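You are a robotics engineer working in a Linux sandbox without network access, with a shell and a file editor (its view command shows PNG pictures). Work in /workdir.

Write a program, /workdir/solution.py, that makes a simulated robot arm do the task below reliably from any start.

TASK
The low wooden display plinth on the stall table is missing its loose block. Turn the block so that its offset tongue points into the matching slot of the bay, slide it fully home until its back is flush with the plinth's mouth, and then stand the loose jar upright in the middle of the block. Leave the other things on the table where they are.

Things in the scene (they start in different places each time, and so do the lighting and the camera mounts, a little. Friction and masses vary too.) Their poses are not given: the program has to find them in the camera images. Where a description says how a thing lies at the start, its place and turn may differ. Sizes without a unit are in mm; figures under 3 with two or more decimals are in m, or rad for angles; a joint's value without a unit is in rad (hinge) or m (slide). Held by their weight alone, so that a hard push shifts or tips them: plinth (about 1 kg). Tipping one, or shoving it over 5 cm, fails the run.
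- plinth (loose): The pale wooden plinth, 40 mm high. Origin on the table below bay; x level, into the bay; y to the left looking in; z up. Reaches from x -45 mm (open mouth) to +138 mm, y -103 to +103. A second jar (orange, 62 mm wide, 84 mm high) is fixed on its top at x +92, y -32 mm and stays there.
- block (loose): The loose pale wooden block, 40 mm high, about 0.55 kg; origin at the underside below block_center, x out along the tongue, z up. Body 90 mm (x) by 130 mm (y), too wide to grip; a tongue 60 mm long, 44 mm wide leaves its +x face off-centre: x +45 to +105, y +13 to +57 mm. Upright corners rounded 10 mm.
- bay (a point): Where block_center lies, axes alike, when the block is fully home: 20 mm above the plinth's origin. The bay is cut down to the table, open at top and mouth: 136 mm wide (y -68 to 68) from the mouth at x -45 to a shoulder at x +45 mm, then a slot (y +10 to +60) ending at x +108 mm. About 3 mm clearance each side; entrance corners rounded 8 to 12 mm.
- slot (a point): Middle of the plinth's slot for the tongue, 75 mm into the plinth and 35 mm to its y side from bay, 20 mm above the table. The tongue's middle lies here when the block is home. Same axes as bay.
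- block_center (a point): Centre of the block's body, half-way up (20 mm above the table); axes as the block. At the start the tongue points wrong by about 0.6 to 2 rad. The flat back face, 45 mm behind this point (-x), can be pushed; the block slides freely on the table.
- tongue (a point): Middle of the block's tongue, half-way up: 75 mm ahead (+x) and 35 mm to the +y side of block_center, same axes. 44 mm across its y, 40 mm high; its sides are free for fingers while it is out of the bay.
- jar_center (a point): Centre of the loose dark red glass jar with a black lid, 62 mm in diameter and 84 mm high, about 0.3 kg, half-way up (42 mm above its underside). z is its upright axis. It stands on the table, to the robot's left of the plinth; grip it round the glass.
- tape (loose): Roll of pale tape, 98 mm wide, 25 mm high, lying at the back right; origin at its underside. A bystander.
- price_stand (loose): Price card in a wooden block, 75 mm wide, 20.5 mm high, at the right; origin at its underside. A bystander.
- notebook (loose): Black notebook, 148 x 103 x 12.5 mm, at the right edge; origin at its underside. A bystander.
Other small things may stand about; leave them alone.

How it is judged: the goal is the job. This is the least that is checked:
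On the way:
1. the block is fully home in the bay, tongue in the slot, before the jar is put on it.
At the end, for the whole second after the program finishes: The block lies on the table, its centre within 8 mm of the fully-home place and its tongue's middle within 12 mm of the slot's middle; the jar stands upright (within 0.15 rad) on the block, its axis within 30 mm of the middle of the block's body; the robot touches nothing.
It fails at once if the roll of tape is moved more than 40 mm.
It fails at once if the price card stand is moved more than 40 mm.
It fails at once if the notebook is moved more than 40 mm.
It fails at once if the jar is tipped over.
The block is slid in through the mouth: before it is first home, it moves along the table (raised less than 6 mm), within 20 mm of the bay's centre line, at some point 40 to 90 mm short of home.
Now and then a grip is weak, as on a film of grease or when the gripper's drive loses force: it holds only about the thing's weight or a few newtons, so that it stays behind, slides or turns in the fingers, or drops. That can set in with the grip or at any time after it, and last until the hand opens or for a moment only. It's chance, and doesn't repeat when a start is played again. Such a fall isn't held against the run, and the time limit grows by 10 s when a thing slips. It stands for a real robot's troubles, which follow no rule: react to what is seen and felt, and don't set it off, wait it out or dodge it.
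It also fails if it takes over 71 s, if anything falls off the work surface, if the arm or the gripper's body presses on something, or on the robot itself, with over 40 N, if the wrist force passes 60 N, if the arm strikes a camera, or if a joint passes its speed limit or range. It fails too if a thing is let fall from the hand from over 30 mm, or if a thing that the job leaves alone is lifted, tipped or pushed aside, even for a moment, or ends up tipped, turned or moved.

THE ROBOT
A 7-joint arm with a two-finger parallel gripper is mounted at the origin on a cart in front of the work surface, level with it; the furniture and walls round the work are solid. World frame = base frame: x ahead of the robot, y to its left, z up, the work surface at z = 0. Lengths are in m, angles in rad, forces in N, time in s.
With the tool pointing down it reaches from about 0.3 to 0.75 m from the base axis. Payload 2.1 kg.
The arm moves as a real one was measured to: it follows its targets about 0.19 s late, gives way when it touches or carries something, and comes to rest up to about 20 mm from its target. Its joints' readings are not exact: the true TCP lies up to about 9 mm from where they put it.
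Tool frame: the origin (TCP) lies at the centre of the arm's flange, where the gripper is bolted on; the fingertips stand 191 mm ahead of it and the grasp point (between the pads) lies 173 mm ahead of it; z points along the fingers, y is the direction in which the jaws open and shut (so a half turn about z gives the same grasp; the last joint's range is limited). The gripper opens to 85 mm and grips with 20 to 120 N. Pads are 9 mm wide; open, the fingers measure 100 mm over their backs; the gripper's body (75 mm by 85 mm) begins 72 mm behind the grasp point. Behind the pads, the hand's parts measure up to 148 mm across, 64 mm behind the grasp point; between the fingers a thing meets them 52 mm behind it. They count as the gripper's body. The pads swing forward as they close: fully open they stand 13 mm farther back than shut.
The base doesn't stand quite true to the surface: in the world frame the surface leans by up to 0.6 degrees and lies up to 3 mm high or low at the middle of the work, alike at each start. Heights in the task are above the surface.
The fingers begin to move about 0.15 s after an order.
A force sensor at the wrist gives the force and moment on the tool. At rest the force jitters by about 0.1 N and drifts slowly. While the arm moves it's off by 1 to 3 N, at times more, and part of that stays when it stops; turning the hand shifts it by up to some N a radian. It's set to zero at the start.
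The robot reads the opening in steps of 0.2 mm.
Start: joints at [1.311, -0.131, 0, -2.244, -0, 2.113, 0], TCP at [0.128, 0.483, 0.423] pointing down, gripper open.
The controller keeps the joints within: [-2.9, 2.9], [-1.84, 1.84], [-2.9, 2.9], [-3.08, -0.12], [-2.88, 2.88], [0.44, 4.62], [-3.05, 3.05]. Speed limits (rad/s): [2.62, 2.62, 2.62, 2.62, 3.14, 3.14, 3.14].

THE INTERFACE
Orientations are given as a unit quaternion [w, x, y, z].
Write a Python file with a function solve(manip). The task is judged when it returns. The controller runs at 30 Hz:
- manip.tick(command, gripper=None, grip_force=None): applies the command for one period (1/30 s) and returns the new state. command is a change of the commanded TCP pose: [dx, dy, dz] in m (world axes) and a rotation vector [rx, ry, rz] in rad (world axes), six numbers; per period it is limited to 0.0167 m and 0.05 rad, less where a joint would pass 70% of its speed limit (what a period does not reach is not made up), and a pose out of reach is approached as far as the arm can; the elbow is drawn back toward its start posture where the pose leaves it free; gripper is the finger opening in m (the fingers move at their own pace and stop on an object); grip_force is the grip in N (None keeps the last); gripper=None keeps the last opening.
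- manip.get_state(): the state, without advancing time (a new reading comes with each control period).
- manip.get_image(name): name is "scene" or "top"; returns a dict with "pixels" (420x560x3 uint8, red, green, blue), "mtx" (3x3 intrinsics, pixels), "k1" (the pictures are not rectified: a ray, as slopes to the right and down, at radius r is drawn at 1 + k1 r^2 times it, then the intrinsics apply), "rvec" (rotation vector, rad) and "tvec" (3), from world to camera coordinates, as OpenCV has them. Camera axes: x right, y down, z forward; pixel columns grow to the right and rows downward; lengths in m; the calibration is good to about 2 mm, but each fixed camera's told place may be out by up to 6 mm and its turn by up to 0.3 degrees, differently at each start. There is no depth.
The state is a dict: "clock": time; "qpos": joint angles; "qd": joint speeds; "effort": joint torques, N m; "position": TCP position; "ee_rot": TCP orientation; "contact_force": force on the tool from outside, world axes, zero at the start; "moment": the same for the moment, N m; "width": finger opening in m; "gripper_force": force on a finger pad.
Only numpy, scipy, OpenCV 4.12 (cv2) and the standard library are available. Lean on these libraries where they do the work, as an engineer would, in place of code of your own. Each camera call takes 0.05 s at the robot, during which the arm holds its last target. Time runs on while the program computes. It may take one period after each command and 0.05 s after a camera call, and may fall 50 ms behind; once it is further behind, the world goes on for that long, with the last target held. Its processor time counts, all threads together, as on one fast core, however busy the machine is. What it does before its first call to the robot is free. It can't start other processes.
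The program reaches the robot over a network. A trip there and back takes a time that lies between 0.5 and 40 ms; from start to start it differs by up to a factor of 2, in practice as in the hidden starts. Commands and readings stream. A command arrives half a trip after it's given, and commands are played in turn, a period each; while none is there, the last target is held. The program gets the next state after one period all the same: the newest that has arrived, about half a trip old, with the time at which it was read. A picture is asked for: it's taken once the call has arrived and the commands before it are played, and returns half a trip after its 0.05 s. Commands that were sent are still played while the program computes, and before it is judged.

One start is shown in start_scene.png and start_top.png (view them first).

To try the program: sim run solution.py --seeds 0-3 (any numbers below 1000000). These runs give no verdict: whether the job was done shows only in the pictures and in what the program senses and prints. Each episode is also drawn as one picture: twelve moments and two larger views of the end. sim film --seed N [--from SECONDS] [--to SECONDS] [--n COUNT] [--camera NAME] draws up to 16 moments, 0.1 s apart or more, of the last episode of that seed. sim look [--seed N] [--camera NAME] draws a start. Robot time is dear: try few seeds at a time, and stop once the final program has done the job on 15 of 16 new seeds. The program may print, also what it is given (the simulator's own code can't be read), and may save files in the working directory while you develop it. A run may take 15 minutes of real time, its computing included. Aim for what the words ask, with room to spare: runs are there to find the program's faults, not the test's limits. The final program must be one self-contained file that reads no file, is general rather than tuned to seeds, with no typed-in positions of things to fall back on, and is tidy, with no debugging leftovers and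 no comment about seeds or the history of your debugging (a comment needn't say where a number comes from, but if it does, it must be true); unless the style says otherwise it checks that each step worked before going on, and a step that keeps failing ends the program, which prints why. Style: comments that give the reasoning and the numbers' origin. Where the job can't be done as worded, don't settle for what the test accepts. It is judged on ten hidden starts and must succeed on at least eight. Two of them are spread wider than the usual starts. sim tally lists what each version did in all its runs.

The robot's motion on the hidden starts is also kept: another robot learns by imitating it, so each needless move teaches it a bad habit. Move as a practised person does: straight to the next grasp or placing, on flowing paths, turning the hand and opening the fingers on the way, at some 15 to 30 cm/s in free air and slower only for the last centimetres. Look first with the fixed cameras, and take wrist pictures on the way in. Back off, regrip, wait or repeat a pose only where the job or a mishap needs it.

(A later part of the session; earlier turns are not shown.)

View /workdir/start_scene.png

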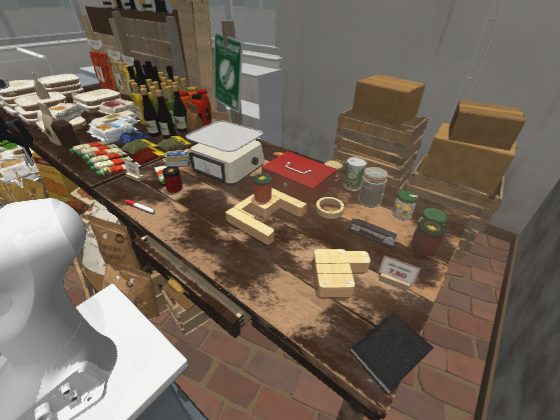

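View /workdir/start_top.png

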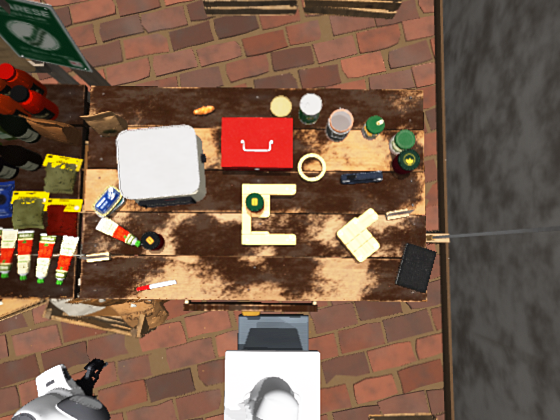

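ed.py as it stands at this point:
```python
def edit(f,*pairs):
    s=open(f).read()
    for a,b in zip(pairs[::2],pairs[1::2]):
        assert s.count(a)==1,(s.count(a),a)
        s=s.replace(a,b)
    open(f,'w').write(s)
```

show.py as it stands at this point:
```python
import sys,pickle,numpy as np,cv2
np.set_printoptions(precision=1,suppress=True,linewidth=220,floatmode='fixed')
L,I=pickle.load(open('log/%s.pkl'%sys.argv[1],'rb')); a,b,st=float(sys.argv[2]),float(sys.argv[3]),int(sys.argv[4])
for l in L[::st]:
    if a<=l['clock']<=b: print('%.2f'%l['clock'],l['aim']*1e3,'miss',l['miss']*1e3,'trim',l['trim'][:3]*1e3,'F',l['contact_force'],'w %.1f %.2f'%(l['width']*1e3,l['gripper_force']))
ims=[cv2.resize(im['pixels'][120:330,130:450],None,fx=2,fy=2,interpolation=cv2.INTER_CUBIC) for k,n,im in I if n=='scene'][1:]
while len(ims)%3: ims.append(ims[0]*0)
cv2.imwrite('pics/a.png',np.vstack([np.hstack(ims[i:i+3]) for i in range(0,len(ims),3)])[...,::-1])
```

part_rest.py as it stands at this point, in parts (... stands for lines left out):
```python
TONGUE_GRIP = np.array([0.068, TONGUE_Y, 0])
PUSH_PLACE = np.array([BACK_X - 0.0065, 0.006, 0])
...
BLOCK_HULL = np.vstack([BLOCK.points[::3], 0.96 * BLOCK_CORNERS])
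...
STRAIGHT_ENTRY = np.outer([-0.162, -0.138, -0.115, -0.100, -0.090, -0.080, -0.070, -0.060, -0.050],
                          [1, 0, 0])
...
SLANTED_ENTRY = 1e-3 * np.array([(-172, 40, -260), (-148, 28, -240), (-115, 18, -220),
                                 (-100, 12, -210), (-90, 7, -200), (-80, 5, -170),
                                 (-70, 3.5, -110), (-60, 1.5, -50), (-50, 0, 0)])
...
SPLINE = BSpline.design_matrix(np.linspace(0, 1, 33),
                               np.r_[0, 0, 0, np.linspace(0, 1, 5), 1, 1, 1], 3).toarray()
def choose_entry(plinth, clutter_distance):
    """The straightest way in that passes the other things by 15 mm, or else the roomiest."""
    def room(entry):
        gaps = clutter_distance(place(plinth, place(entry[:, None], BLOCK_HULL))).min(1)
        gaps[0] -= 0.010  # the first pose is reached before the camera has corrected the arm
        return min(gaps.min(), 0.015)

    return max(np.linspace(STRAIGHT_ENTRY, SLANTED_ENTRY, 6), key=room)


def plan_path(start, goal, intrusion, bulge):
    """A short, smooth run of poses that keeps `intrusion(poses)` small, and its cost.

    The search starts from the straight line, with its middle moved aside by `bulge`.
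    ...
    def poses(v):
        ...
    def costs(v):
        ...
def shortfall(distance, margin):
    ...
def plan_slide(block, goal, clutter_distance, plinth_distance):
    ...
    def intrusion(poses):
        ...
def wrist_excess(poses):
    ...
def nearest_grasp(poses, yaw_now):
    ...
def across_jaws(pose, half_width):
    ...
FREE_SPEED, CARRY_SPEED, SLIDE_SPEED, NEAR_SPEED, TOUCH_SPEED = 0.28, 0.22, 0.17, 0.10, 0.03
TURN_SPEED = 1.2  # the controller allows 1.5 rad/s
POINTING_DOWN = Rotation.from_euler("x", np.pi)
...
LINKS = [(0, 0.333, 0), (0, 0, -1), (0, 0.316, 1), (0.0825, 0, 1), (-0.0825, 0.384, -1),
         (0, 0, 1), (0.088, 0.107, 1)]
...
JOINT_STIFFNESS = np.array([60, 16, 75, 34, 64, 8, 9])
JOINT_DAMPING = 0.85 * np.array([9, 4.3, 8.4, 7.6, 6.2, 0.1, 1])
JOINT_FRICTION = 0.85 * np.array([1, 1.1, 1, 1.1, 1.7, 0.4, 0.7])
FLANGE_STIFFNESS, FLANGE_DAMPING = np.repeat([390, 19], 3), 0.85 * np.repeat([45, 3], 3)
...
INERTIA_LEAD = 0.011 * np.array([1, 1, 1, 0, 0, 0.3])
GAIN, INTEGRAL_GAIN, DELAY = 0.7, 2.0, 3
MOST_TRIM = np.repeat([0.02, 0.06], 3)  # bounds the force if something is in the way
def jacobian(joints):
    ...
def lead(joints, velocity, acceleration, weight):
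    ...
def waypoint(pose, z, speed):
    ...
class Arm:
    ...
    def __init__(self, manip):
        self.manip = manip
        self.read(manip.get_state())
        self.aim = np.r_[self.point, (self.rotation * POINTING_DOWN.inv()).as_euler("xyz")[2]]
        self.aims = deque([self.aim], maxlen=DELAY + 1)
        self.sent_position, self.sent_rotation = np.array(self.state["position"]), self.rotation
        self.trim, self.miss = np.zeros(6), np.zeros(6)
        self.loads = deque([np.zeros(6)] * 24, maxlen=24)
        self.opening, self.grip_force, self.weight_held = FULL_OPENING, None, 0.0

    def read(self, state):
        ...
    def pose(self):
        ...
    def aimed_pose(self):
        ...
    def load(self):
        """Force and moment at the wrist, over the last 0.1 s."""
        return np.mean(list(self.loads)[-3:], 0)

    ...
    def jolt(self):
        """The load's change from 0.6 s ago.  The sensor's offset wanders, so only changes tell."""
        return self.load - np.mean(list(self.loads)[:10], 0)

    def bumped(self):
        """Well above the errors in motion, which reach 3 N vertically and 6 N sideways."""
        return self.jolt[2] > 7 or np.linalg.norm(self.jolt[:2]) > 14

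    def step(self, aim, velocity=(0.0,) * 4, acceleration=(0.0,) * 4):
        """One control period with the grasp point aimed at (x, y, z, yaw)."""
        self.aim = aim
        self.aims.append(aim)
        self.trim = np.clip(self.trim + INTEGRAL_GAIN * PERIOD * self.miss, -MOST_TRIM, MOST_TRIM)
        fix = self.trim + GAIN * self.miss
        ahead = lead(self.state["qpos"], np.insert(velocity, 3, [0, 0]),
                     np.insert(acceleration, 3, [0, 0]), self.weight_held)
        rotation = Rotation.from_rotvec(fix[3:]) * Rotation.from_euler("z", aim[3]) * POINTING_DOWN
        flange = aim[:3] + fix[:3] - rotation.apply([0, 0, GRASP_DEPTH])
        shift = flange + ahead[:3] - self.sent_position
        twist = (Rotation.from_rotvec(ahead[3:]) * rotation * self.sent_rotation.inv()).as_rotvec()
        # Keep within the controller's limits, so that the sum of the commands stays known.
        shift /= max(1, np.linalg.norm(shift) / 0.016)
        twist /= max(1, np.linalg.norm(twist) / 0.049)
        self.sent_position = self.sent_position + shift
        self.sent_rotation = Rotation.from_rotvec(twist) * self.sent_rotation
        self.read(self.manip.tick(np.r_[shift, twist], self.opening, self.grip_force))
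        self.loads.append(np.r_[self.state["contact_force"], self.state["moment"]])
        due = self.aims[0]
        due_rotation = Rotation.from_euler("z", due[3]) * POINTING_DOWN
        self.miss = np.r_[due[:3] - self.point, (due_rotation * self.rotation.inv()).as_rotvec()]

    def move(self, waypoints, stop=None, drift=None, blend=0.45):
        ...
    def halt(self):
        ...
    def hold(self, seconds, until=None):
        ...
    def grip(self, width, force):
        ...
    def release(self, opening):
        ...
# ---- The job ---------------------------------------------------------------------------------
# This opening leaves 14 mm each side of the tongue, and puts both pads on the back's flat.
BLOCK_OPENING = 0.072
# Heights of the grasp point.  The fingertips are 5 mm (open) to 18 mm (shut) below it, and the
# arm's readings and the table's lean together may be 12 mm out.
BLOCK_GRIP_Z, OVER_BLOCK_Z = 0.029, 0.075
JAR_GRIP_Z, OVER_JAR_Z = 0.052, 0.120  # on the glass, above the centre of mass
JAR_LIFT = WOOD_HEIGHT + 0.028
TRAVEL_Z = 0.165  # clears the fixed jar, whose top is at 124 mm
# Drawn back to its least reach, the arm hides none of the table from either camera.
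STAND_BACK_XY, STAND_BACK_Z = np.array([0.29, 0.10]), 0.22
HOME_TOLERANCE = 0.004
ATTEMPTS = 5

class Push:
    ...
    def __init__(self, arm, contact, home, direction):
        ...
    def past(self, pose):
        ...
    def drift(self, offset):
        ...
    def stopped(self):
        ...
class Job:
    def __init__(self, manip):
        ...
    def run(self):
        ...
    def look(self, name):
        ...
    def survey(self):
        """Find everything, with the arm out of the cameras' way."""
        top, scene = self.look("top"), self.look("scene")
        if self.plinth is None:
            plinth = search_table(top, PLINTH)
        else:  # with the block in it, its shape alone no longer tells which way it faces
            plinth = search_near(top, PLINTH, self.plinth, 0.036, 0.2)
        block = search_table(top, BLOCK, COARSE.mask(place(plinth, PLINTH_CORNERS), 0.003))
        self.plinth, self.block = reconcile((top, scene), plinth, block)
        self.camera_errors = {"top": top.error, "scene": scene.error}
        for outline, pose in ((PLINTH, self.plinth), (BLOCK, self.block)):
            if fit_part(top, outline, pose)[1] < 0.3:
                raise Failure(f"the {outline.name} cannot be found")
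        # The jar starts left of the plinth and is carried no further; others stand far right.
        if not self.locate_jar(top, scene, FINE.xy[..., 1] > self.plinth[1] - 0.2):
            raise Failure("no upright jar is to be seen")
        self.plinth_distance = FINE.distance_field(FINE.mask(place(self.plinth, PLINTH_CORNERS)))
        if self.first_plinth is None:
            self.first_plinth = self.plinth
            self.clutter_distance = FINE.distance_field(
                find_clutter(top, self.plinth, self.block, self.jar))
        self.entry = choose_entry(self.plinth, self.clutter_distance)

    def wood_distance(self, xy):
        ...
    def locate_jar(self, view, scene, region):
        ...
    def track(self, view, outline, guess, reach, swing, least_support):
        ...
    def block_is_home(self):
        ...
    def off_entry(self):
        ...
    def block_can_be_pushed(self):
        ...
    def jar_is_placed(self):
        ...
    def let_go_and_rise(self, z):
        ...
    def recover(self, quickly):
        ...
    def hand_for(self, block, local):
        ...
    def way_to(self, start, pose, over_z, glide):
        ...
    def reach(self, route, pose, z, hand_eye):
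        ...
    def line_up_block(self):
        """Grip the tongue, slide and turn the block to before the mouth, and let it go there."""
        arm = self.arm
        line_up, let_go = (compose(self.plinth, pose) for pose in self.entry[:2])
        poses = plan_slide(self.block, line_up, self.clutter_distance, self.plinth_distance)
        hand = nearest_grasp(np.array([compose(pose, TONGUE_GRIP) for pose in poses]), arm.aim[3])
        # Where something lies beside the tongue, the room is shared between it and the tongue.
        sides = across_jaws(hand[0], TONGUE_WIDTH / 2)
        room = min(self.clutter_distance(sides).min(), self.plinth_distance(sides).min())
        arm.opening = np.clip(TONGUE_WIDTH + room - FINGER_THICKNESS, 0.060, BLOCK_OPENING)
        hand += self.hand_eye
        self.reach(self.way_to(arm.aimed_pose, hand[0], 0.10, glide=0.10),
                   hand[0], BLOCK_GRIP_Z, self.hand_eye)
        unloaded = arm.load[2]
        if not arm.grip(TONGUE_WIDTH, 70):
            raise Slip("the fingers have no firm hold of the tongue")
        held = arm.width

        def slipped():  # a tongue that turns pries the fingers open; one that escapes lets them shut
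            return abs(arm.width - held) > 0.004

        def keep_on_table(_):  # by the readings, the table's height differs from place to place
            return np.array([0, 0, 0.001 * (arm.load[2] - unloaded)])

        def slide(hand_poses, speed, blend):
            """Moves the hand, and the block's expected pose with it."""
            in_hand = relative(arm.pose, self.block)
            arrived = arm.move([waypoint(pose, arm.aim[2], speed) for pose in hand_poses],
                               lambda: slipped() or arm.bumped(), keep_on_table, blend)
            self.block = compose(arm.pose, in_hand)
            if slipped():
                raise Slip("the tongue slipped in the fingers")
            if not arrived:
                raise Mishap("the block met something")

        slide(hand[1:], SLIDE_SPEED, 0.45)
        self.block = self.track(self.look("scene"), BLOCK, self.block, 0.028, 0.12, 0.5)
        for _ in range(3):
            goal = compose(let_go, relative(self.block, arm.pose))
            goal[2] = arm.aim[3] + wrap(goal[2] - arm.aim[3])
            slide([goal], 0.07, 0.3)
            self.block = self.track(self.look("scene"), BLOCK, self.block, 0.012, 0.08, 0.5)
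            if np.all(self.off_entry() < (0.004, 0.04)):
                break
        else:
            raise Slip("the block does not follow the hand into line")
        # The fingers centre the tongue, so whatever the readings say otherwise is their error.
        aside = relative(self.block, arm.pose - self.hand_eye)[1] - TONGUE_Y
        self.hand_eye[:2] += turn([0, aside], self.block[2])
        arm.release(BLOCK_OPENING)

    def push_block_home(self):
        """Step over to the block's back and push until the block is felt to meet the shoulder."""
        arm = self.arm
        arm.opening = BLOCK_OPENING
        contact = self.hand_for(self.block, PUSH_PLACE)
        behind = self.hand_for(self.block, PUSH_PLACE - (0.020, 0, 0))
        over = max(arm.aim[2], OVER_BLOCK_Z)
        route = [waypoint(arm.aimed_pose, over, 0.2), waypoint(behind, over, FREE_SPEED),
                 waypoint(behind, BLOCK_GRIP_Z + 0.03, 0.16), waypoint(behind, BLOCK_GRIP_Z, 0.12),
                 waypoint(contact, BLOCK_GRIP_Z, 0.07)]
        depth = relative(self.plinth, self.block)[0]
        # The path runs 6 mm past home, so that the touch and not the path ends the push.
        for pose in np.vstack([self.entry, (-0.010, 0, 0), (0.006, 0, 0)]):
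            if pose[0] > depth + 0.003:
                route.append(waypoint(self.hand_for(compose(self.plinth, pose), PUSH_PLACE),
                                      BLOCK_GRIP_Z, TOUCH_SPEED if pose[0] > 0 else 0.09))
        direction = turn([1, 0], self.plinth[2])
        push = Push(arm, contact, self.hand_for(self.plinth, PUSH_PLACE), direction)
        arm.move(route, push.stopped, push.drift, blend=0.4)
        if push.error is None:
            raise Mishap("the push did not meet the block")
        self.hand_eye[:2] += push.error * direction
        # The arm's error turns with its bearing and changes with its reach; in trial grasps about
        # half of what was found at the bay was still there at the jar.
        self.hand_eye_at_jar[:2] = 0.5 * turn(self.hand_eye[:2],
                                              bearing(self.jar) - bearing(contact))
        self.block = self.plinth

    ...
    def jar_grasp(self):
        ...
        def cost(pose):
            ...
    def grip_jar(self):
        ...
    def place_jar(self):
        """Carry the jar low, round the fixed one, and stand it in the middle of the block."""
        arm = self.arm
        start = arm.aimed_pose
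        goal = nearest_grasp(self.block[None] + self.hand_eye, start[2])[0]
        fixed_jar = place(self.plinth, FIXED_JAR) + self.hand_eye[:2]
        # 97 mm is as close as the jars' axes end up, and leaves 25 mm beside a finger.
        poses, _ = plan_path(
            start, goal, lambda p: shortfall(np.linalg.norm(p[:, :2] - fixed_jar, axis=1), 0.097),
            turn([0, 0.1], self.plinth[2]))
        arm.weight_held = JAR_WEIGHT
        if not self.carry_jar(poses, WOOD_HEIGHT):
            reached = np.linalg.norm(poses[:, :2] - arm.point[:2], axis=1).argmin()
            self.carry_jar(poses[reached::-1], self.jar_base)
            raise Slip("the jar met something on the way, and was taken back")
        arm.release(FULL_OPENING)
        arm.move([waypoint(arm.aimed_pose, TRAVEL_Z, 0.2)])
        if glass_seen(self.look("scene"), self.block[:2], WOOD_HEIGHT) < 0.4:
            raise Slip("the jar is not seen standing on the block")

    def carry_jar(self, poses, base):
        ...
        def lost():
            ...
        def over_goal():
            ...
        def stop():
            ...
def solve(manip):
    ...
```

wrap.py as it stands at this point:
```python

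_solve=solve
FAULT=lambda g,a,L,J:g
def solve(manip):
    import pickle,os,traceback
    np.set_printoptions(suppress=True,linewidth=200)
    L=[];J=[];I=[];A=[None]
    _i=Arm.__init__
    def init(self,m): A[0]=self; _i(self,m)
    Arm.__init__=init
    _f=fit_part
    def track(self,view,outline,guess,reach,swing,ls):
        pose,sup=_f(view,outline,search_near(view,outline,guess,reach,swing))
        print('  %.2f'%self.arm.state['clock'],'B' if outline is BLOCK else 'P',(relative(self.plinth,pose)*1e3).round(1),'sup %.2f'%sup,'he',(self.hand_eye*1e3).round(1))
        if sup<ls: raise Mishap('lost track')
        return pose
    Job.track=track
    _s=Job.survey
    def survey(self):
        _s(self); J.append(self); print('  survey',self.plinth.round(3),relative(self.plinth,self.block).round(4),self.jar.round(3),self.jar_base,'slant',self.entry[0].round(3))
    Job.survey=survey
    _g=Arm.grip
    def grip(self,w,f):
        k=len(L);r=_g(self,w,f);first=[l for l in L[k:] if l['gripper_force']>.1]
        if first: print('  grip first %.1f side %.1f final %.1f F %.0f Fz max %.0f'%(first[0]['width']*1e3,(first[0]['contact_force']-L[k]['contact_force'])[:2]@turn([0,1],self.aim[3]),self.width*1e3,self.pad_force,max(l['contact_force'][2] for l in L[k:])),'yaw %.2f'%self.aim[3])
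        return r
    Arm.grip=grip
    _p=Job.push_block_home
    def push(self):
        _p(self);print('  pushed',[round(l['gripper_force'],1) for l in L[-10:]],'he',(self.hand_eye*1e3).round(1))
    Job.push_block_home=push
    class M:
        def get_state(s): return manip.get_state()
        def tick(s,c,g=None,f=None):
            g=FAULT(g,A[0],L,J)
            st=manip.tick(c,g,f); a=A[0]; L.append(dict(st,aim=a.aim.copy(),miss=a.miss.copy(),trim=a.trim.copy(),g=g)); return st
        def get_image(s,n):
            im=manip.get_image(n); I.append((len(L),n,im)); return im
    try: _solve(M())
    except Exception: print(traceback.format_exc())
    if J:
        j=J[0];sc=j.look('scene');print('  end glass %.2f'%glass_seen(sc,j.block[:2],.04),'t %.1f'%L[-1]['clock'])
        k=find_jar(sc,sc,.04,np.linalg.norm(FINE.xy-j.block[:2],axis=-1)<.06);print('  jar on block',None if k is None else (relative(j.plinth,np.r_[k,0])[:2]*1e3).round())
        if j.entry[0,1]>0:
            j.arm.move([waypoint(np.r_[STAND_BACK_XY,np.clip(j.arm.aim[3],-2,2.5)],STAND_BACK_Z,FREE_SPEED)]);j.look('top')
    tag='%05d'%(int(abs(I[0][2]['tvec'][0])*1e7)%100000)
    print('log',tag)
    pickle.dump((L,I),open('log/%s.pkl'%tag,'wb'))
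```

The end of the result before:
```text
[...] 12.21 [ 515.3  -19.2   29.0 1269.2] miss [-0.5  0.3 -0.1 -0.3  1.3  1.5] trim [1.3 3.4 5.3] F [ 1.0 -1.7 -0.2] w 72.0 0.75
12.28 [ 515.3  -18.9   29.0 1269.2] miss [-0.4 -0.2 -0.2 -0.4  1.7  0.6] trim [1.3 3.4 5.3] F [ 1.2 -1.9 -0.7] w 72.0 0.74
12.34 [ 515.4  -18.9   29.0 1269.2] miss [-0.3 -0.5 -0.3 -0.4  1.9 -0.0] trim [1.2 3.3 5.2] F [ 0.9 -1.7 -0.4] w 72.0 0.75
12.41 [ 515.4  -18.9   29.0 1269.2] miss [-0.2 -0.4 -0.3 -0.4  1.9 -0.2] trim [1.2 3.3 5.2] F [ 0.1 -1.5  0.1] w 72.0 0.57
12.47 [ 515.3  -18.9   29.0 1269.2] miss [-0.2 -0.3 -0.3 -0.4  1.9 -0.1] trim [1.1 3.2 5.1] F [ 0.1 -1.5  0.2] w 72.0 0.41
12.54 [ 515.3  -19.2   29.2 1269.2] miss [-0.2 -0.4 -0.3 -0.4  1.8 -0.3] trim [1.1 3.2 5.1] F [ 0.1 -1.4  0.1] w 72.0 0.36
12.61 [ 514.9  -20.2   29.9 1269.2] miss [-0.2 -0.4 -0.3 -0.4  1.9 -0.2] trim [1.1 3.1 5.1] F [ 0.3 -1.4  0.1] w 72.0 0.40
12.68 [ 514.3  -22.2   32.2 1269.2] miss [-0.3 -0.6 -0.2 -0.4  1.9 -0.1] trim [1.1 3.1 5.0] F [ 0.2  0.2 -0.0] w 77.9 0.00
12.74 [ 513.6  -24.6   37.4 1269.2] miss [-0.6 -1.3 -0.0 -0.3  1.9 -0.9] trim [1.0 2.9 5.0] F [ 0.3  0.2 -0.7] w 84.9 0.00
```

```bash
cd /workdir; python3 - <<'E'
from ed import edit
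s=open('part_rest.py').read()
a=s.index("        arm.weight_held = JAR_WEIGHT");b=s.index("def solve(")
s=s[:a]+'''        free = np.array([min(self.wood_distance(xy), self.clutter_distance(xy[None])[0])
                         > JAR_RADIUS + 0.025 for xy in poses[:, :2]])
        free[0] = True

        def reached():
            return np.linalg.norm(poses[:, :2] - arm.point[:2], axis=1).argmin()

        arm.weight_held = JAR_WEIGHT
        # If the grip fades where there is room to stand the jar, do so before it falls.
        if not self.carry_jar(poses, JAR_GRIP_Z + JAR_LIFT, WOOD_HEIGHT,
                              give_up=lambda: arm.grip_is_weak() and free[reached()]):
            last_free = np.flatnonzero(free[:reached() + 1])[-1]
            self.carry_jar(poses[last_free:reached() + 1][::-1], arm.aim[2],
                           0.0 if last_free else self.jar_base)
            raise Slip("the jar could not be carried on, and was set down")
        arm.release(FULL_OPENING)
        arm.move([waypoint(arm.aimed_pose, TRAVEL_Z, 0.2)])
        if glass_seen(self.look("scene"), self.block[:2], WOOD_HEIGHT) < 0.4:
            raise Slip("the jar is not seen standing on the block")

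    def carry_jar(self, poses, z, base, give_up=lambda: False):
        """Follow the poses at height z, and lower until the surface at `base` takes the weight.

        False if that was given up, or something was in the way.
        """
        arm = self.arm
        set_z = JAR_GRIP_Z + base

        def lost():  # only when it is surely gone, for the hand will then be opened
            return arm.width < 0.04 or max(arm.pad_forces) < 0.2

        def over_goal():
            return np.linalg.norm(arm.point[:2] - poses[-1, :2]) < 0.010

        def landed():  # higher up, only a jar that has slid down can land, and `bumped` tells
            return over_goal() and arm.point[2] < set_z + 0.015 and arm.jolt[2] > JAR_WEIGHT + 1.5

        arm.move([waypoint(poses[0], z, 0.18)]
                 + [waypoint(pose, z, CARRY_SPEED) for pose in poses[1:]]
                 + [waypoint(poses[-1], min(z, set_z + 0.010), 0.12),
                    waypoint(poses[-1], set_z - 0.018, TOUCH_SPEED)],
                 lambda: lost() or landed() or arm.bumped() or give_up())
        if lost():
            raise Slip("the jar slipped from the fingers")
        return over_goal() and not give_up()


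'''+s[b:]
open('part_rest.py','w').write(s)
edit('part_rest.py',
"JAR_LIFT = WOOD_HEIGHT + 0.028","JAR_LIFT = WOOD_HEIGHT + 0.040  # clears the plinth even if the jar slides to the fingertips",
'''over the last 0.1 s."""
        return np.mean(list(self.loads)[-3:], 0)''','''over the last 0.1 s and without single spikes."""
        return np.median(list(self.loads)[-3:], 0)''',
"self.load - np.mean(list(self.loads)[:10], 0)","self.load - np.median(list(self.loads)[:10], 0)",
"maxlen=24)\n","maxlen=24)\n        self.pad_forces = deque([0.0] * 6, maxlen=6)\n",
'''self.state["moment"]])\n''','''self.state["moment"]])\n        self.pad_forces.append(self.pad_force)\n''',
"    def step(self, aim",'''    def grip_is_weak(self):
        return max(list(self.pad_forces)[-3:]) < self.grip_force / 4

    def step(self, aim''',
"return abs(arm.width - held) > 0.004","return abs(arm.width - held) > 0.004 or arm.grip_is_weak()",
'''            goal = compose(let_go, relative(self.block, arm.pose))
''','''            grip = relative(self.block, arm.pose)
            if grip[0] > TONGUE_GRIP[0] + 0.02:  # the fingers would end up inside the mouth
                raise Slip("the fingers have slid to the tongue's tip")
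            goal = compose(let_go, grip)
''',
"runs 6 mm past home","runs 12 mm past home","(-0.010, 0, 0), (0.006, 0, 0)","(-0.010, 0, 0), (0.012, 0, 0)",
"        self.entry = choose_entry(self.plinth, self.clutter_distance)\n","""        self.entry = choose_entry(self.plinth, self.clutter_distance)
""",
'''    return max(np.linspace(STRAIGHT_ENTRY, SLANTED_ENTRY, 6), key=room)
''','''    entry = max(np.linspace(STRAIGHT_ENTRY, SLANTED_ENTRY, 6), key=room)
    if room(entry) < 0:
        print("Warning: something lies so near the bay's mouth that the block may brush it.")
    return entry
''')
E
cat part_vision.py part_rest.py wrap.py > dev.py
python3 - <<'E'
import pickle,glob,numpy as np
Z=[];H=[]
for f in glob.glob('log/[0-9]*.pkl'):
    L,I=pickle.load(open(f,'rb'));F=np.array([l['contact_force'] for l in L]);z=np.array([l['aim'][2] for l in L]);g=np.array([l['gripper_force'] for l in L]);w=np.array([l['width'] for l in L])
    j=np.array([np.median(F[i-3:i],0)-np.median(F[i-24:i-14],0) for i in range(24,len(L))]);z=z[24:];g=g[24:];w=w[24:]
    air=(z>.1);sl=(g>30)&(w<.05)
    print(f,'air z %.1f h %.1f'%(j[air,2].max(),np.linalg.norm(j[air,:2],axis=1).max()),'slide z %.1f h %.1f'%(j[sl,2].max(),np.linalg.norm(j[sl,:2],axis=1).max()))
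E
cat dev.py - > fA.py <<'E'
ST={}
def FAULT(g,a,L,J):
    if g>0:
        for k in ST:
            if ST[k]=='on': ST[k]='done'
        return g
    if a.weight_held and 'j' not in ST: ST['j']='on'
    if ST.get('j')=='on': return .0675 if a.point[2]<.108 else 0
    if a.weight_held and ST.get('j')=='done' and 'k' not in ST and np.linalg.norm(a.point[:2]-J[0].jar)>.03: ST['k']='on'
    if ST.get('k')=='on': return .064
    if a.weight_held and ST.get('k')=='done' and 'l' not in ST and np.linalg.norm(a.point[:2]-J[0].block[:2])<.05: ST['l']='on'
    if ST.get('l')=='on':
        ST['m']=ST.get('m',0)+1
        return .068 if ST['m']<7 else 0
    return g
E
sim run fA.py --seeds 120,127
```

```text
log/83923.pkl air z 4.4 h 2.9 slide z 1.8 h 3.5
log/22089.pkl air z 4.2 h 3.8 slide z 2.6 h 3.4
log/64707.pkl air z 2.9 h 3.1 slide z 5.2 h 4.4
log/30859.pkl air z 3.8 h 3.0 slide z 1.3 h 3.5
log/10859.pkl air z 3.1 h 3.2 slide z 3.1 h 3.9
log/51111.pkl air z 3.4 h 3.1 slide z 2.7 h 3.8
log/10413.pkl air z 3.2 h 3.4 slide z 3.4 h 4.0
log/65528.pkl air z 2.4 h 2.7 slide z 3.3 h 1.8
log/27183.pkl air z 3.7 h 2.8 slide z 2.1 h 2.3
log/42184.pkl air z 3.6 h 2.8 slide z 2.5 h 4.2
log/72598.pkl air z 3.6 h 4.4 slide z 1.3 h 5.8
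log/08653.pkl air z 3.2 h 4.5 slide z 1.6 h 4.2
log/87279.pkl air z 3.7 h 3.3 slide z 2.9 h 4.6
seed 120: ran (26.61 s, 0.31 s of it while the program computed)
  peaks (forces smoothed over 0.04 s; joint_speed as a share of its limit): {'wrist_N': 11.12, 'joint_speed': 0.39}
  printed:
      survey [ 0.493 -0.072  1.253] [-0.201  -0.0973 -2.5477] [0.571 0.409] 0.0 slant [-0.162  0.    -0.   ]
      grip first 42.1 side -0.5 final 42.1 F 71 Fz max 0 yaw -1.29
      8.03 B [-160.4    3.5   -2.2] sup 0.81 he [0. 0. 0.]
      8.82 B [-136.8    0.     8.6] sup 0.98 he [0. 0. 0.]
      pushed [0.8, 0.8, 0.8, 0.8, 0.8, 0.7, 0.7, 0.7, 1.9, 2.0] he [ 1.1 -2.9  0. ]
      16.31 P [ 3.8  0.6 -2.8] sup 0.85 he [ 1.1 -2.9  0. ]
      16.31 B [ -1.3   1.5 -15.2] sup 0.79 he [ 1.1 -2.9  0. ]
      grip first 79.1 side -2.3 final 59.8 F 69 Fz max 2 yaw 2.45
    17.2 s: the jar slipped from the fingers
      grip first 83.7 side -1.8 final 59.5 F 68 Fz max 2 yaw 2.46
    21.6 s: the jar slipped from the fingers
    Stopped: no upright jar is to be seen.
      end glass 0.00 t 24.9
      jar on block None
    log 26782
seed 127: ran (24.57 s, 0.38 s of it while the program computed)
  peaks (forces smoothed over 0.04 s; joint_speed as a share of its limit): {'wrist_N': 11.28, 'joint_speed': 0.5}
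  printed:
      survey [0.516 0.04  1.556] [-0.2083 -0.023   1.1729] [0.593 0.348] 0.0 slant [-0.162  0.    -0.   ]
      grip first 49.8 side -0.5 final 42.0 F 72 Fz max 1 yaw -0.41
      6.27 B [-165.4    4.4  -23. ] sup 1.07 he [0. 0. 0.]
      7.12 B [-137.3    0.2   -6.9] sup 1.19 he [0. 0. 0.]
      pushed [0.6, 0.6, 0.6, 0.6, 0.6, 0.6, 0.6, 0.6, 1.6, 1.8] he [ 4.2 -8.6  0. ]
      14.53 P [ 3.1 -0.  -0.2] sup 0.92 he [ 4.2 -8.6  0. ]
      14.53 B [ -1.2   0.4 -18.2] sup 0.87 he [ 4.2 -8.6  0. ]
      grip first 62.8 side -1.8 final 60.2 F 70 Fz max 2 yaw 0.06
    15.4 s: the jar slipped from the fingers
      grip first 67.8 side 1.2 final 60.1 F 70 Fz max 2 yaw 0.07
    19.8 s: the jar slipped from the fingers
    Stopped: no upright jar is to be seen.
      end glass 0.00 t 22.9
      jar on block None
    log 65017
seed 120 drawn, picture: /workdir/pics/film_32_120.png
seed 127 drawn, picture: /workdir/pics/film_32_127.png
2 run
```

```bash
cd /workdir; python3 show.py 65017 18.6 20.4 1 | cut -c1-190;  python3 show.py 26782 15.6 17.6 2 | cut -c1-190; sim film --seed 127 --from 18.8 --to 20.4 --n 12
```

View /workdir/pics/a.png

```text
18.62 [596.5 342.7  55.0  66.2] miss [ 0.1 -0.8 -1.1 -2.0 -1.0  3.4] trim [-0.7  2.8  3.5] F [ 2.8 -0.2 -2.6] w 60.1 69.82
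18.65 [596.5 342.7  57.2  66.2] miss [ 0.0 -0.8 -1.0 -1.9 -0.9  3.1] trim [-0.7  2.7  3.5] F [ 2.4 -0.3 -3.6] w 60.1 69.77
18.68 [596.5 342.7  60.2  66.2] miss [ 0.0 -0.8 -0.6 -2.0 -0.8  2.8] trim [-0.7  2.7  3.4] F [ 2.0 -0.4 -3.5] w 60.1 69.75
18.72 [596.5 342.7  64.0  66.2] miss [-0.1 -0.9 -0.2 -2.4 -0.4  2.4] trim [-0.7  2.6  3.4] F [ 2.3 -0.3 -4.2] w 60.1 69.74
18.75 [596.5 342.7  68.5  66.2] miss [-0.2 -1.1  0.4 -3.1 -0.2  2.0] trim [-0.7  2.5  3.4] F [ 1.5 -0.4 -4.9] w 60.1 69.74
18.78 [596.5 342.7  73.6  66.2] miss [-0.2 -1.1  1.2 -3.8 -0.4  1.4] trim [-0.7  2.5  3.5] F [ 1.8 -0.8 -5.1] w 60.1 69.73
18.82 [596.5 342.7  79.2  66.2] miss [-0.1 -1.3  2.0 -4.8 -0.7  0.7] trim [-0.7  2.4  3.6] F [ 1.9 -0.5 -4.8] w 60.1 69.71
18.85 [596.5 342.7  85.0  66.2] miss [-0.0 -1.5  2.9 -5.9 -1.2  0.1] trim [-0.7  2.3  3.8] F [ 1.6 -0.1 -5.3] w 60.1 69.69
18.88 [596.5 342.7  91.0  66.2] miss [ 0.0 -1.7  3.6 -6.8 -1.8 -0.7] trim [-0.7  2.2  4.1] F [ 2.3  0.1 -4.1] w 60.1 69.68
18.92 [596.5 342.7  97.0  66.3] miss [ 0.1 -1.9  4.1 -7.5 -2.3 -1.3] trim [-0.7  2.0  4.3] F [ 1.9 -0.4 -4.3] w 60.1 69.67
18.95 [596.4 342.6 102.9  66.8] miss [-0.0 -2.0  4.3 -8.0 -2.6 -1.7] trim [-0.7  1.9  4.6] F [ 3.1 -0.1 -4.0] w 60.1 69.67
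18.98 [596.1 342.3 108.5  68.3] miss [-0.3 -2.1  4.2 -8.1 -2.8 -1.8] trim [-0.7  1.8  4.9] F [ 3.9 -0.3 -3.6] w 60.1 69.67
19.02 [595.5 341.6 113.8  71.5] miss [-0.5 -2.3  3.7 -8.0 -2.7 -2.1] trim [-0.8  1.6  5.2] F [ 2.4  1.0 -3.9] w 60.1 69.67
19.05 [594.5 340.4 118.5  77.0] miss [-1.0 -2.3  2.9 -7.9 -2.0 -3.1] trim [-0.8  1.5  5.4] F [ 2.1  1.3 -2.9] w 60.1 69.69
19.08 [593.0 338.5 122.5  85.4] miss [-1.4 -2.2  2.0 -8.0 -0.5 -5.4] trim [-0.9  1.3  5.5] F [ 2.7 -0.2 -3.5] w 60.1 69.70
19.12 [590.9 336.0 125.8  97.2] miss [-1.9 -2.2  0.9 -8.7  1.9 -8.0] trim [-1.0  1.2  5.6] F [ 2.7 -0.7 -2.1] w 60.1 69.71
19.15 [588.1 332.7 128.2 112.4] miss [ -2.5  -2.2  -0.2  -9.1   4.4 -10.6] trim [-1.2  1.0  5.5] F [ 2.5  0.5 -1.2] w 60.1 69.72
19.18 [584.8 328.7 130.0 130.7] miss [ -3.1  -2.2  -1.4  -9.4   7.2 -12.8] trim [-1.4  0.9  5.5] F [ 2.9  1.9 -0.6] w 60.1 69.72
19.22 [580.9 324.0 131.1 151.9] miss [ -3.6  -2.0  -2.3  -9.2   9.5 -14.5] trim [-1.7  0.7  5.3] F [ 3.8  1.6 -0.6] w 60.1 69.75
19.25 [576.7 318.9 131.7 175.2] miss [ -3.8  -1.9  -3.1  -8.5  11.2 -15.4] trim [-1.9  0.6  5.1] F [ 2.5  1.2 -1.7] w 60.1 69.70
19.28 [572.2 313.5 131.9 199.9] miss [ -3.5  -1.5  -3.6  -6.5  10.8 -15.2] trim [-2.1  0.5  4.9] F [ 4.4  0.9 -2.2] w 60.1 69.67
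19.32 [567.6 308.0 132.0 225.4] miss [ -2.8  -1.3  -3.8  -4.2   8.9 -14.5] trim [-2.3  0.4  4.6] F [ 3.0  0.2 -2.0] w 60.1 69.66
19.35 [563.0 302.3 132.0 251.2] miss [ -2.1  -1.2  -3.7  -2.0   6.3 -13.0] trim [-2.5  0.3  4.4] F [ 3.5  0.9 -2.3] w 60.1 69.65
19.38 [558.3 296.6 132.0 277.1] miss [ -1.3  -1.0  -3.5   0.2   3.1 -10.8] trim [-2.6  0.3  4.1] F [ 2.3  1.4 -0.5] w 60.1 69.65
19.42 [553.6 291.0 132.0 303.0] miss [-0.5 -0.9 -3.1  2.4 -0.2 -8.6] trim [-2.6  0.2  3.9] F [ 2.3  0.7 -2.3] w 60.1 69.65
19.45 [549.0 285.3 132.0 328.9] miss [ 0.1 -0.6 -2.7  4.3 -3.0 -6.5] trim [-2.6  0.2  3.7] F [ 1.8  1.8 -2.4] w 60.1 69.64
19.48 [544.3 279.7 132.0 354.9] miss [ 0.5 -0.3 -2.0  5.9 -5.4 -4.7] trim [-2.6  0.2  3.6] F [ 2.7  2.3 -3.5] w 60.1 69.64
19.52 [539.6 274.0 132.0 380.8] miss [ 0.5  0.1 -1.4  6.9 -6.6 -3.5] trim [-2.5  0.2  3.5] F [ 3.3  1.4 -3.0] w 60.1 69.64
19.55 [534.9 268.4 132.0 406.7] miss [ 0.2  0.5 -0.8  7.4 -7.0 -2.8] trim [-2.5  0.2  3.5] F [ 2.4  0.3 -3.0] w 60.1 69.64
19.58 [530.3 262.7 132.0 432.7] miss [-0.2  0.9 -0.3  7.4 -6.5 -2.6] trim [-2.5  0.3  3.4] F [ 1.9 -0.2 -2.6] w 62.5 6.32
19.62 [525.6 257.1 132.0 458.8] miss [-0.6  1.2  0.2  7.3 -5.7 -3.2] trim [-2.6  0.3  3.5] F [ 1.3 -0.7 -2.1] w 63.9 0.00
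19.65 [520.9 251.4 132.0 484.9] miss [-1.4  1.6  0.3  6.7 -3.9 -3.5] trim [-2.7  0.4  3.5] F [ 2.3 -0.5 -0.1] w 64.0 0.00
19.68 [537.1 266.6 132.0 410.9] miss [0.0 0.0 0.0 0.0 0.0 0.0] trim [-2.7  0.4  3.5] F [ 1.4 -1.1 -0.6] w 64.0 0.00
19.72 [537.2 266.7 132.0 410.4] miss [  3.9   5.8  -0.8   5.3   0.4 -26.6] trim [-2.4  0.8  3.4] F [1.3 0.4 0.7] w 64.0 0.00
19.75 [537.2 267.0 131.9 409.3] miss [  8.1  11.6  -1.8   4.9   2.1 -53.3] trim [-1.9  1.6  3.3] F [2.5 0.8 0.9] w 64.0 0.00
19.78 [537.3 267.4 131.6 407.6] miss [ 12.5  17.3  -2.9   4.8   3.3 -79.8] trim [-1.0  2.8  3.1] F [-0.1 -1.6 -0.5] w 64.0 0.00
19.82 [520.2 244.0 136.2 510.0] miss [0.0 0.0 0.0 0.0 0.0 0.0] trim [-1.0  2.8  3.1] F [ 0.3 -2.8 -1.6] w 64.0 0.00
19.85 [520.2 244.0 136.2 510.0] miss [ 3.6  3.8 -1.4  4.9  3.1 -3.1] trim [-0.8  3.0  3.0] F [-0.7 -3.0 -0.9] w 64.0 0.00
19.88 [520.2 244.0 136.2 510.0] miss [ 4.9  5.2 -3.2  4.3  4.2  0.6] trim [-0.5  3.4  2.8] F [ 0.3 -1.2 -0.5] w 64.0 0.00
19.92 [520.2 244.0 136.2 510.0] miss [ 3.9  3.9 -4.9  2.1  7.3 13.3] trim [-0.2  3.6  2.5] F [2.7 0.2 0.8] w 64.0 0.00
19.95 [520.2 244.0 136.2 510.0] miss [ 1.8  1.5 -6.2 -0.1 10.9 26.0] trim [-0.1  3.7  2.1] F [2.8 1.5 2.0] w 64.0 0.00
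19.98 [520.2 244.0 136.2 510.0] miss [ 0.3 -1.0 -6.8 -1.9 13.0 25.8] trim [-0.1  3.6  1.6] F [2.0 1.0 1.4] w 66.4 0.00
20.02 [520.2 244.0 136.2 510.0] miss [-0.4 -2.6 -6.6 -3.0 13.1 24.6] trim [-0.1  3.5  1.2] F [1.6 0.6 0.7] w 71.3 0.00
20.05 [520.2 244.0 136.2 510.0] miss [-0.5 -3.3 -5.6 -2.9 11.9 23.3] trim [-0.1  3.3  0.8] F [1.7 0.6 0.6] w 76.1 0.00
20.08 [520.2 244.0 136.4 510.0] miss [-0.3 -3.5 -4.2 -2.1  9.9 20.2] trim [-0.1  3.0  0.5] F [ 1.6 -0.3  0.5] w 81.2 0.00
20.12 [520.2 244.0 137.0 510.0] miss [ 0.2 -3.2 -2.4 -0.8  7.1 16.2] trim [-0.1  2.8  0.3] F [ 1.9 -0.1 -0.2] w 84.6 0.00
20.15 [520.2 244.0 138.1 510.0] miss [ 0.8 -2.9 -0.6  0.5  4.2 12.3] trim [-0.1  2.6  0.3] F [ 1.8 -0.2 -0.9] w 85.0 0.00
20.18 [520.2 244.0 139.8 510.0] miss [ 1.2 -2.4  1.1  1.7  1.5  9.2] trim [0.0 2.4 0.4] F [ 1.3  0.6 -1.7] w 85.0 0.00
20.22 [520.2 244.0 142.3 510.0] miss [ 1.8 -2.0  2.5  2.9 -1.4  6.6] trim [0.1 2.3 0.5] F [ 1.3  0.1 -1.8] w 85.0 0.00
20.25 [520.2 244.0 145.4 510.0] miss [ 2.5 -1.4  3.5  4.1 -4.8  5.1] trim [0.3 2.2 0.8] F [ 1.2  0.1 -1.5] w 85.0 0.00
20.28 [520.2 244.0 148.9 510.0] miss [ 3.0 -1.1  4.1  4.5 -8.0  3.9] trim [0.5 2.2 1.1] F [ 1.9 -0.5 -1.2] w 85.0 0.00
20.32 [520.2 244.0 152.5 510.0] miss [  2.8  -1.1   4.6   4.0 -10.2   3.3] trim [0.7 2.1 1.4] F [ 1.3 -0.5 -1.1] w 85.0 0.00
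20.35 [520.2 244.0 156.0 510.0] miss [  2.1  -1.3   5.0   2.7 -11.5   2.9] trim [0.8 2.0 1.7] F [ 1.7 -0.6 -0.6] w 85.0 0.00
20.38 [520.2 244.0 159.1 510.0] miss [  1.1  -1.8   5.1   0.8 -11.7   2.4] trim [0.9 1.9 2.0] F [ 2.2 -0.4 -1.2] w 85.0 0.00
15.64 [ 573.0  408.5   86.5 2452.0] miss [ 1.2  3.5  3.6  9.1 -7.1 -0.6] trim [4.7 1.3 2.6] F [0.3 1.1 0.6] w 85.0 0.00
15.71 [ 573.0  408.5   79.2 2452.0] miss [ 0.8  2.8  5.2  9.1 -5.1  0.8] trim [4.8 1.7 3.3] F [-1.3 -0.8 -0.8] w 85.0 0.00
15.78 [ 573.0  408.5   72.3 2452.0] miss [-0.1  1.3  5.4  7.6 -1.0  1.2] trim [4.8 2.0 4.0] F [-1.0 -1.1 -0.5] w 85.0 0.00
15.84 [ 573.0  408.5   65.9 2452.0] miss [-1.0 -0.0  4.1  6.2  3.3  0.2] trim [4.7 2.0 4.6] F [-2.1  0.4 -0.4] w 85.0 0.00
15.91 [ 573.0  408.5   60.2 2452.0] miss [-1.6 -0.8  1.8  6.1  6.8 -0.8] trim [4.5 1.9 4.9] F [-2.0 -0.4  0.2] w 85.0 0.00
15.97 [ 573.0  408.5   55.9 2452.0] miss [-2.1 -0.8 -0.8  7.3  9.0 -1.4] trim [4.3 1.8 4.9] F [-0.9 -0.3  0.5] w 85.0 0.00
16.04 [ 573.0  408.5   53.3 2452.0] miss [-2.6 -0.2 -2.8  9.2 10.3 -1.3] trim [3.9 1.8 4.6] F [-1.5  0.3  0.3] w 85.0 0.00
16.11 [ 573.0  408.5   52.3 2452.0] miss [-2.9  0.6 -3.5 11.1 10.8 -0.8] trim [3.5 1.8 4.1] F [-1.6 -0.1 -0.2] w 85.0 0.00
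16.18 [ 573.0  408.5   52.0 2452.0] miss [-3.2  1.3 -2.7 11.5  9.9  1.1] trim [3.1 2.0 3.7] F [-0.9 -0.3 -0.3] w 85.0 0.00
16.24 [ 573.0  408.5   52.0 2452.0] miss [-2.7  1.1 -0.9  8.6  6.6  5.3] trim [2.8 2.1 3.6] F [-1.1 -0.3 -0.5] w 85.0 0.00
16.31 [ 573.0  408.5   52.0 2452.0] miss [-1.7  0.6  0.8  4.9  1.3 10.4] trim [2.5 2.2 3.6] F [-0.2 -0.5 -0.3] w 85.0 0.00
16.46 [ 573.0  408.5   52.0 2452.0] miss [-0.3 -0.5  1.8 -0.0 -4.8 11.5] trim [2.4 2.2 3.8] F [-0.8  0.1  0.4] w 85.0 0.00
16.52 [ 573.0  408.5   52.0 2452.0] miss [ 0.0 -0.6  1.9  0.3 -5.1  9.6] trim [2.4 2.1 4.1] F [-0.9 -0.2  0.1] w 85.0 0.00
16.59 [ 573.0  408.5   52.0 2452.0] miss [ 0.1 -0.7  2.0  1.2 -4.7  8.1] trim [2.4 2.0 4.3] F [-0.5 -0.0  0.1] w 83.7 0.00
16.66 [ 573.0  408.5   52.0 2452.0] miss [-0.0 -0.5  2.3  2.6 -3.6  6.8] trim [2.4 1.9 4.6] F [-0.5  0.1  0.5] w 74.1 0.27
16.73 [ 573.0  408.5   52.0 2452.0] miss [-0.6 -0.9  1.8  2.0 -1.4  6.0] trim [2.3 1.8 4.9] F [-0.6  0.2  0.6] w 64.2 0.21
16.79 [ 573.0  408.5   52.0 2452.0] miss [-1.2 -1.0  0.5  1.3  0.5  5.6] trim [2.2 1.7 5.1] F [-1.1 -0.2 -1.0] w 59.8 68.97
16.86 [ 573.0  408.5   52.0 2452.0] miss [-1.8 -1.3 -1.3 -0.3  2.4  5.5] trim [2.0 1.5 4.9] F [-0.6  0.3 -3.1] w 59.8 68.95
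16.93 [ 573.0  408.5   52.6 2452.0] miss [-1.5 -0.8 -0.6  0.4  1.0  5.2] trim [1.8 1.4 4.8] F [-0.8  0.0 -3.4] w 59.8 68.96
16.99 [ 573.0  408.5   55.0 2452.0] miss [-0.8  0.2  0.5  2.1 -1.0  4.8] trim [1.6 1.4 4.8] F [-0.9 -0.1 -3.5] w 59.8 68.89
17.06 [ 573.0  408.5   60.2 2452.0] miss [-0.9 -0.3  0.4  0.4 -1.2  3.7] trim [1.5 1.4 4.9] F [-0.8 -0.4 -0.9] w 65.8 0.00
17.12 [ 573.0  408.5   68.5 2452.0] miss [-0.9 -1.5  0.4 -5.0 -1.7  1.4] trim [1.4 1.2 4.9] F [-0.3  0.6 -0.6] w 67.5 0.00
17.19 [ 574.2  410.8   57.2 2452.1] miss [ -0.2  -0.7  -3.5 -12.5  -1.2  -2.0] trim [1.4 1.2 4.7] F [-0.1  0.9 -0.6] w 67.5 0.09
17.26 [ 574.7  412.2   69.9 2457.5] miss [0.0 0.0 0.0 0.0 0.0 0.0] trim [1.4 1.1 4.2] F [-2.5 -0.4  0.4] w 67.5 0.24
17.32 [ 574.7  412.2   69.9 2457.5] miss [ -1.7   0.2  -9.7 -17.8   5.0  -0.4] trim [1.2 1.1 3.2] F [-0.7 -0.2  4.1] w 67.5 0.00
17.39 [ 574.7  412.2   69.9 2457.5] miss [ -3.2   0.7 -13.0 -15.5  12.2  -0.7] trim [0.8 1.2 1.5] F [-1.1 -1.0  0.9] w 67.5 0.00
17.46 [ 574.7  412.2   69.9 2457.5] miss [ -2.4   1.2 -10.4  -9.8  11.6  -2.4] trim [ 0.5  1.3 -0.0] F [-1.7 -0.6  0.8] w 73.5 0.00
17.52 [ 574.7  412.2   70.2 2457.5] miss [-0.1  1.3 -5.0 -2.5  7.4 -5.4] trim [ 0.4  1.5 -0.9] F [-1.0 -0.1  0.7] w 83.5 0.00
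17.59 [ 574.7  412.2   71.8 2457.5] miss [ 2.9  1.4  1.8  4.7  0.7 -8.5] trim [ 0.7  1.7 -0.9] F [-0.6 -0.8 -1.1] w 85.0 0.00
picture: /workdir/pics/part_0_127.png
```

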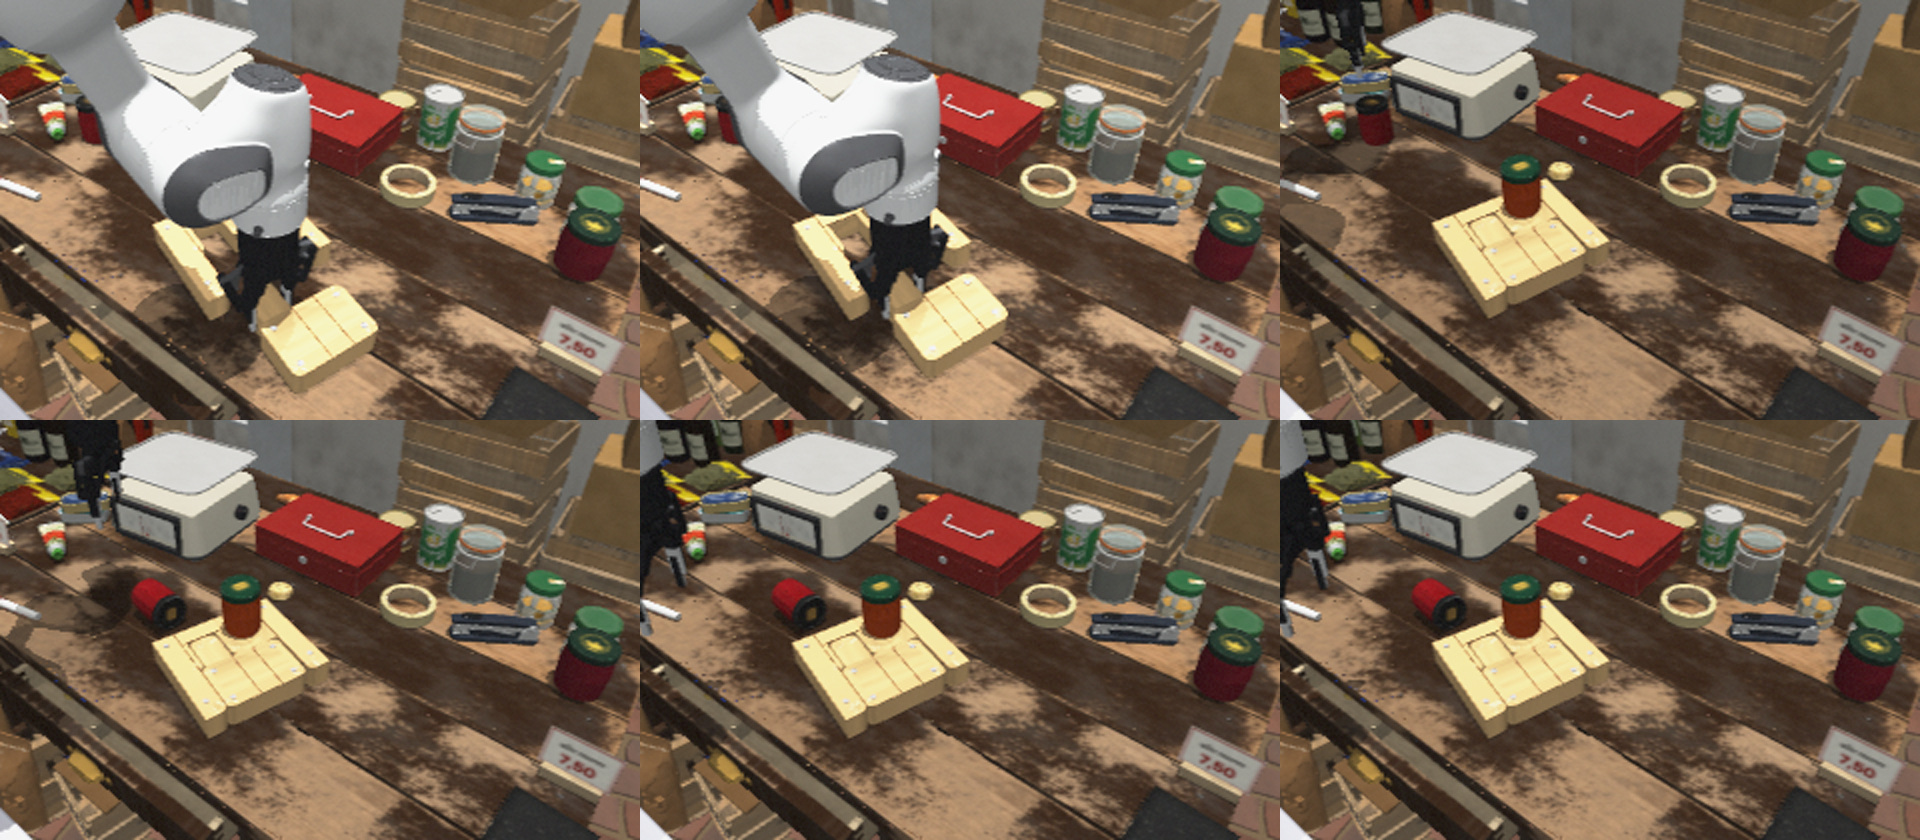

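View /workdir/pics/part_0_127.png

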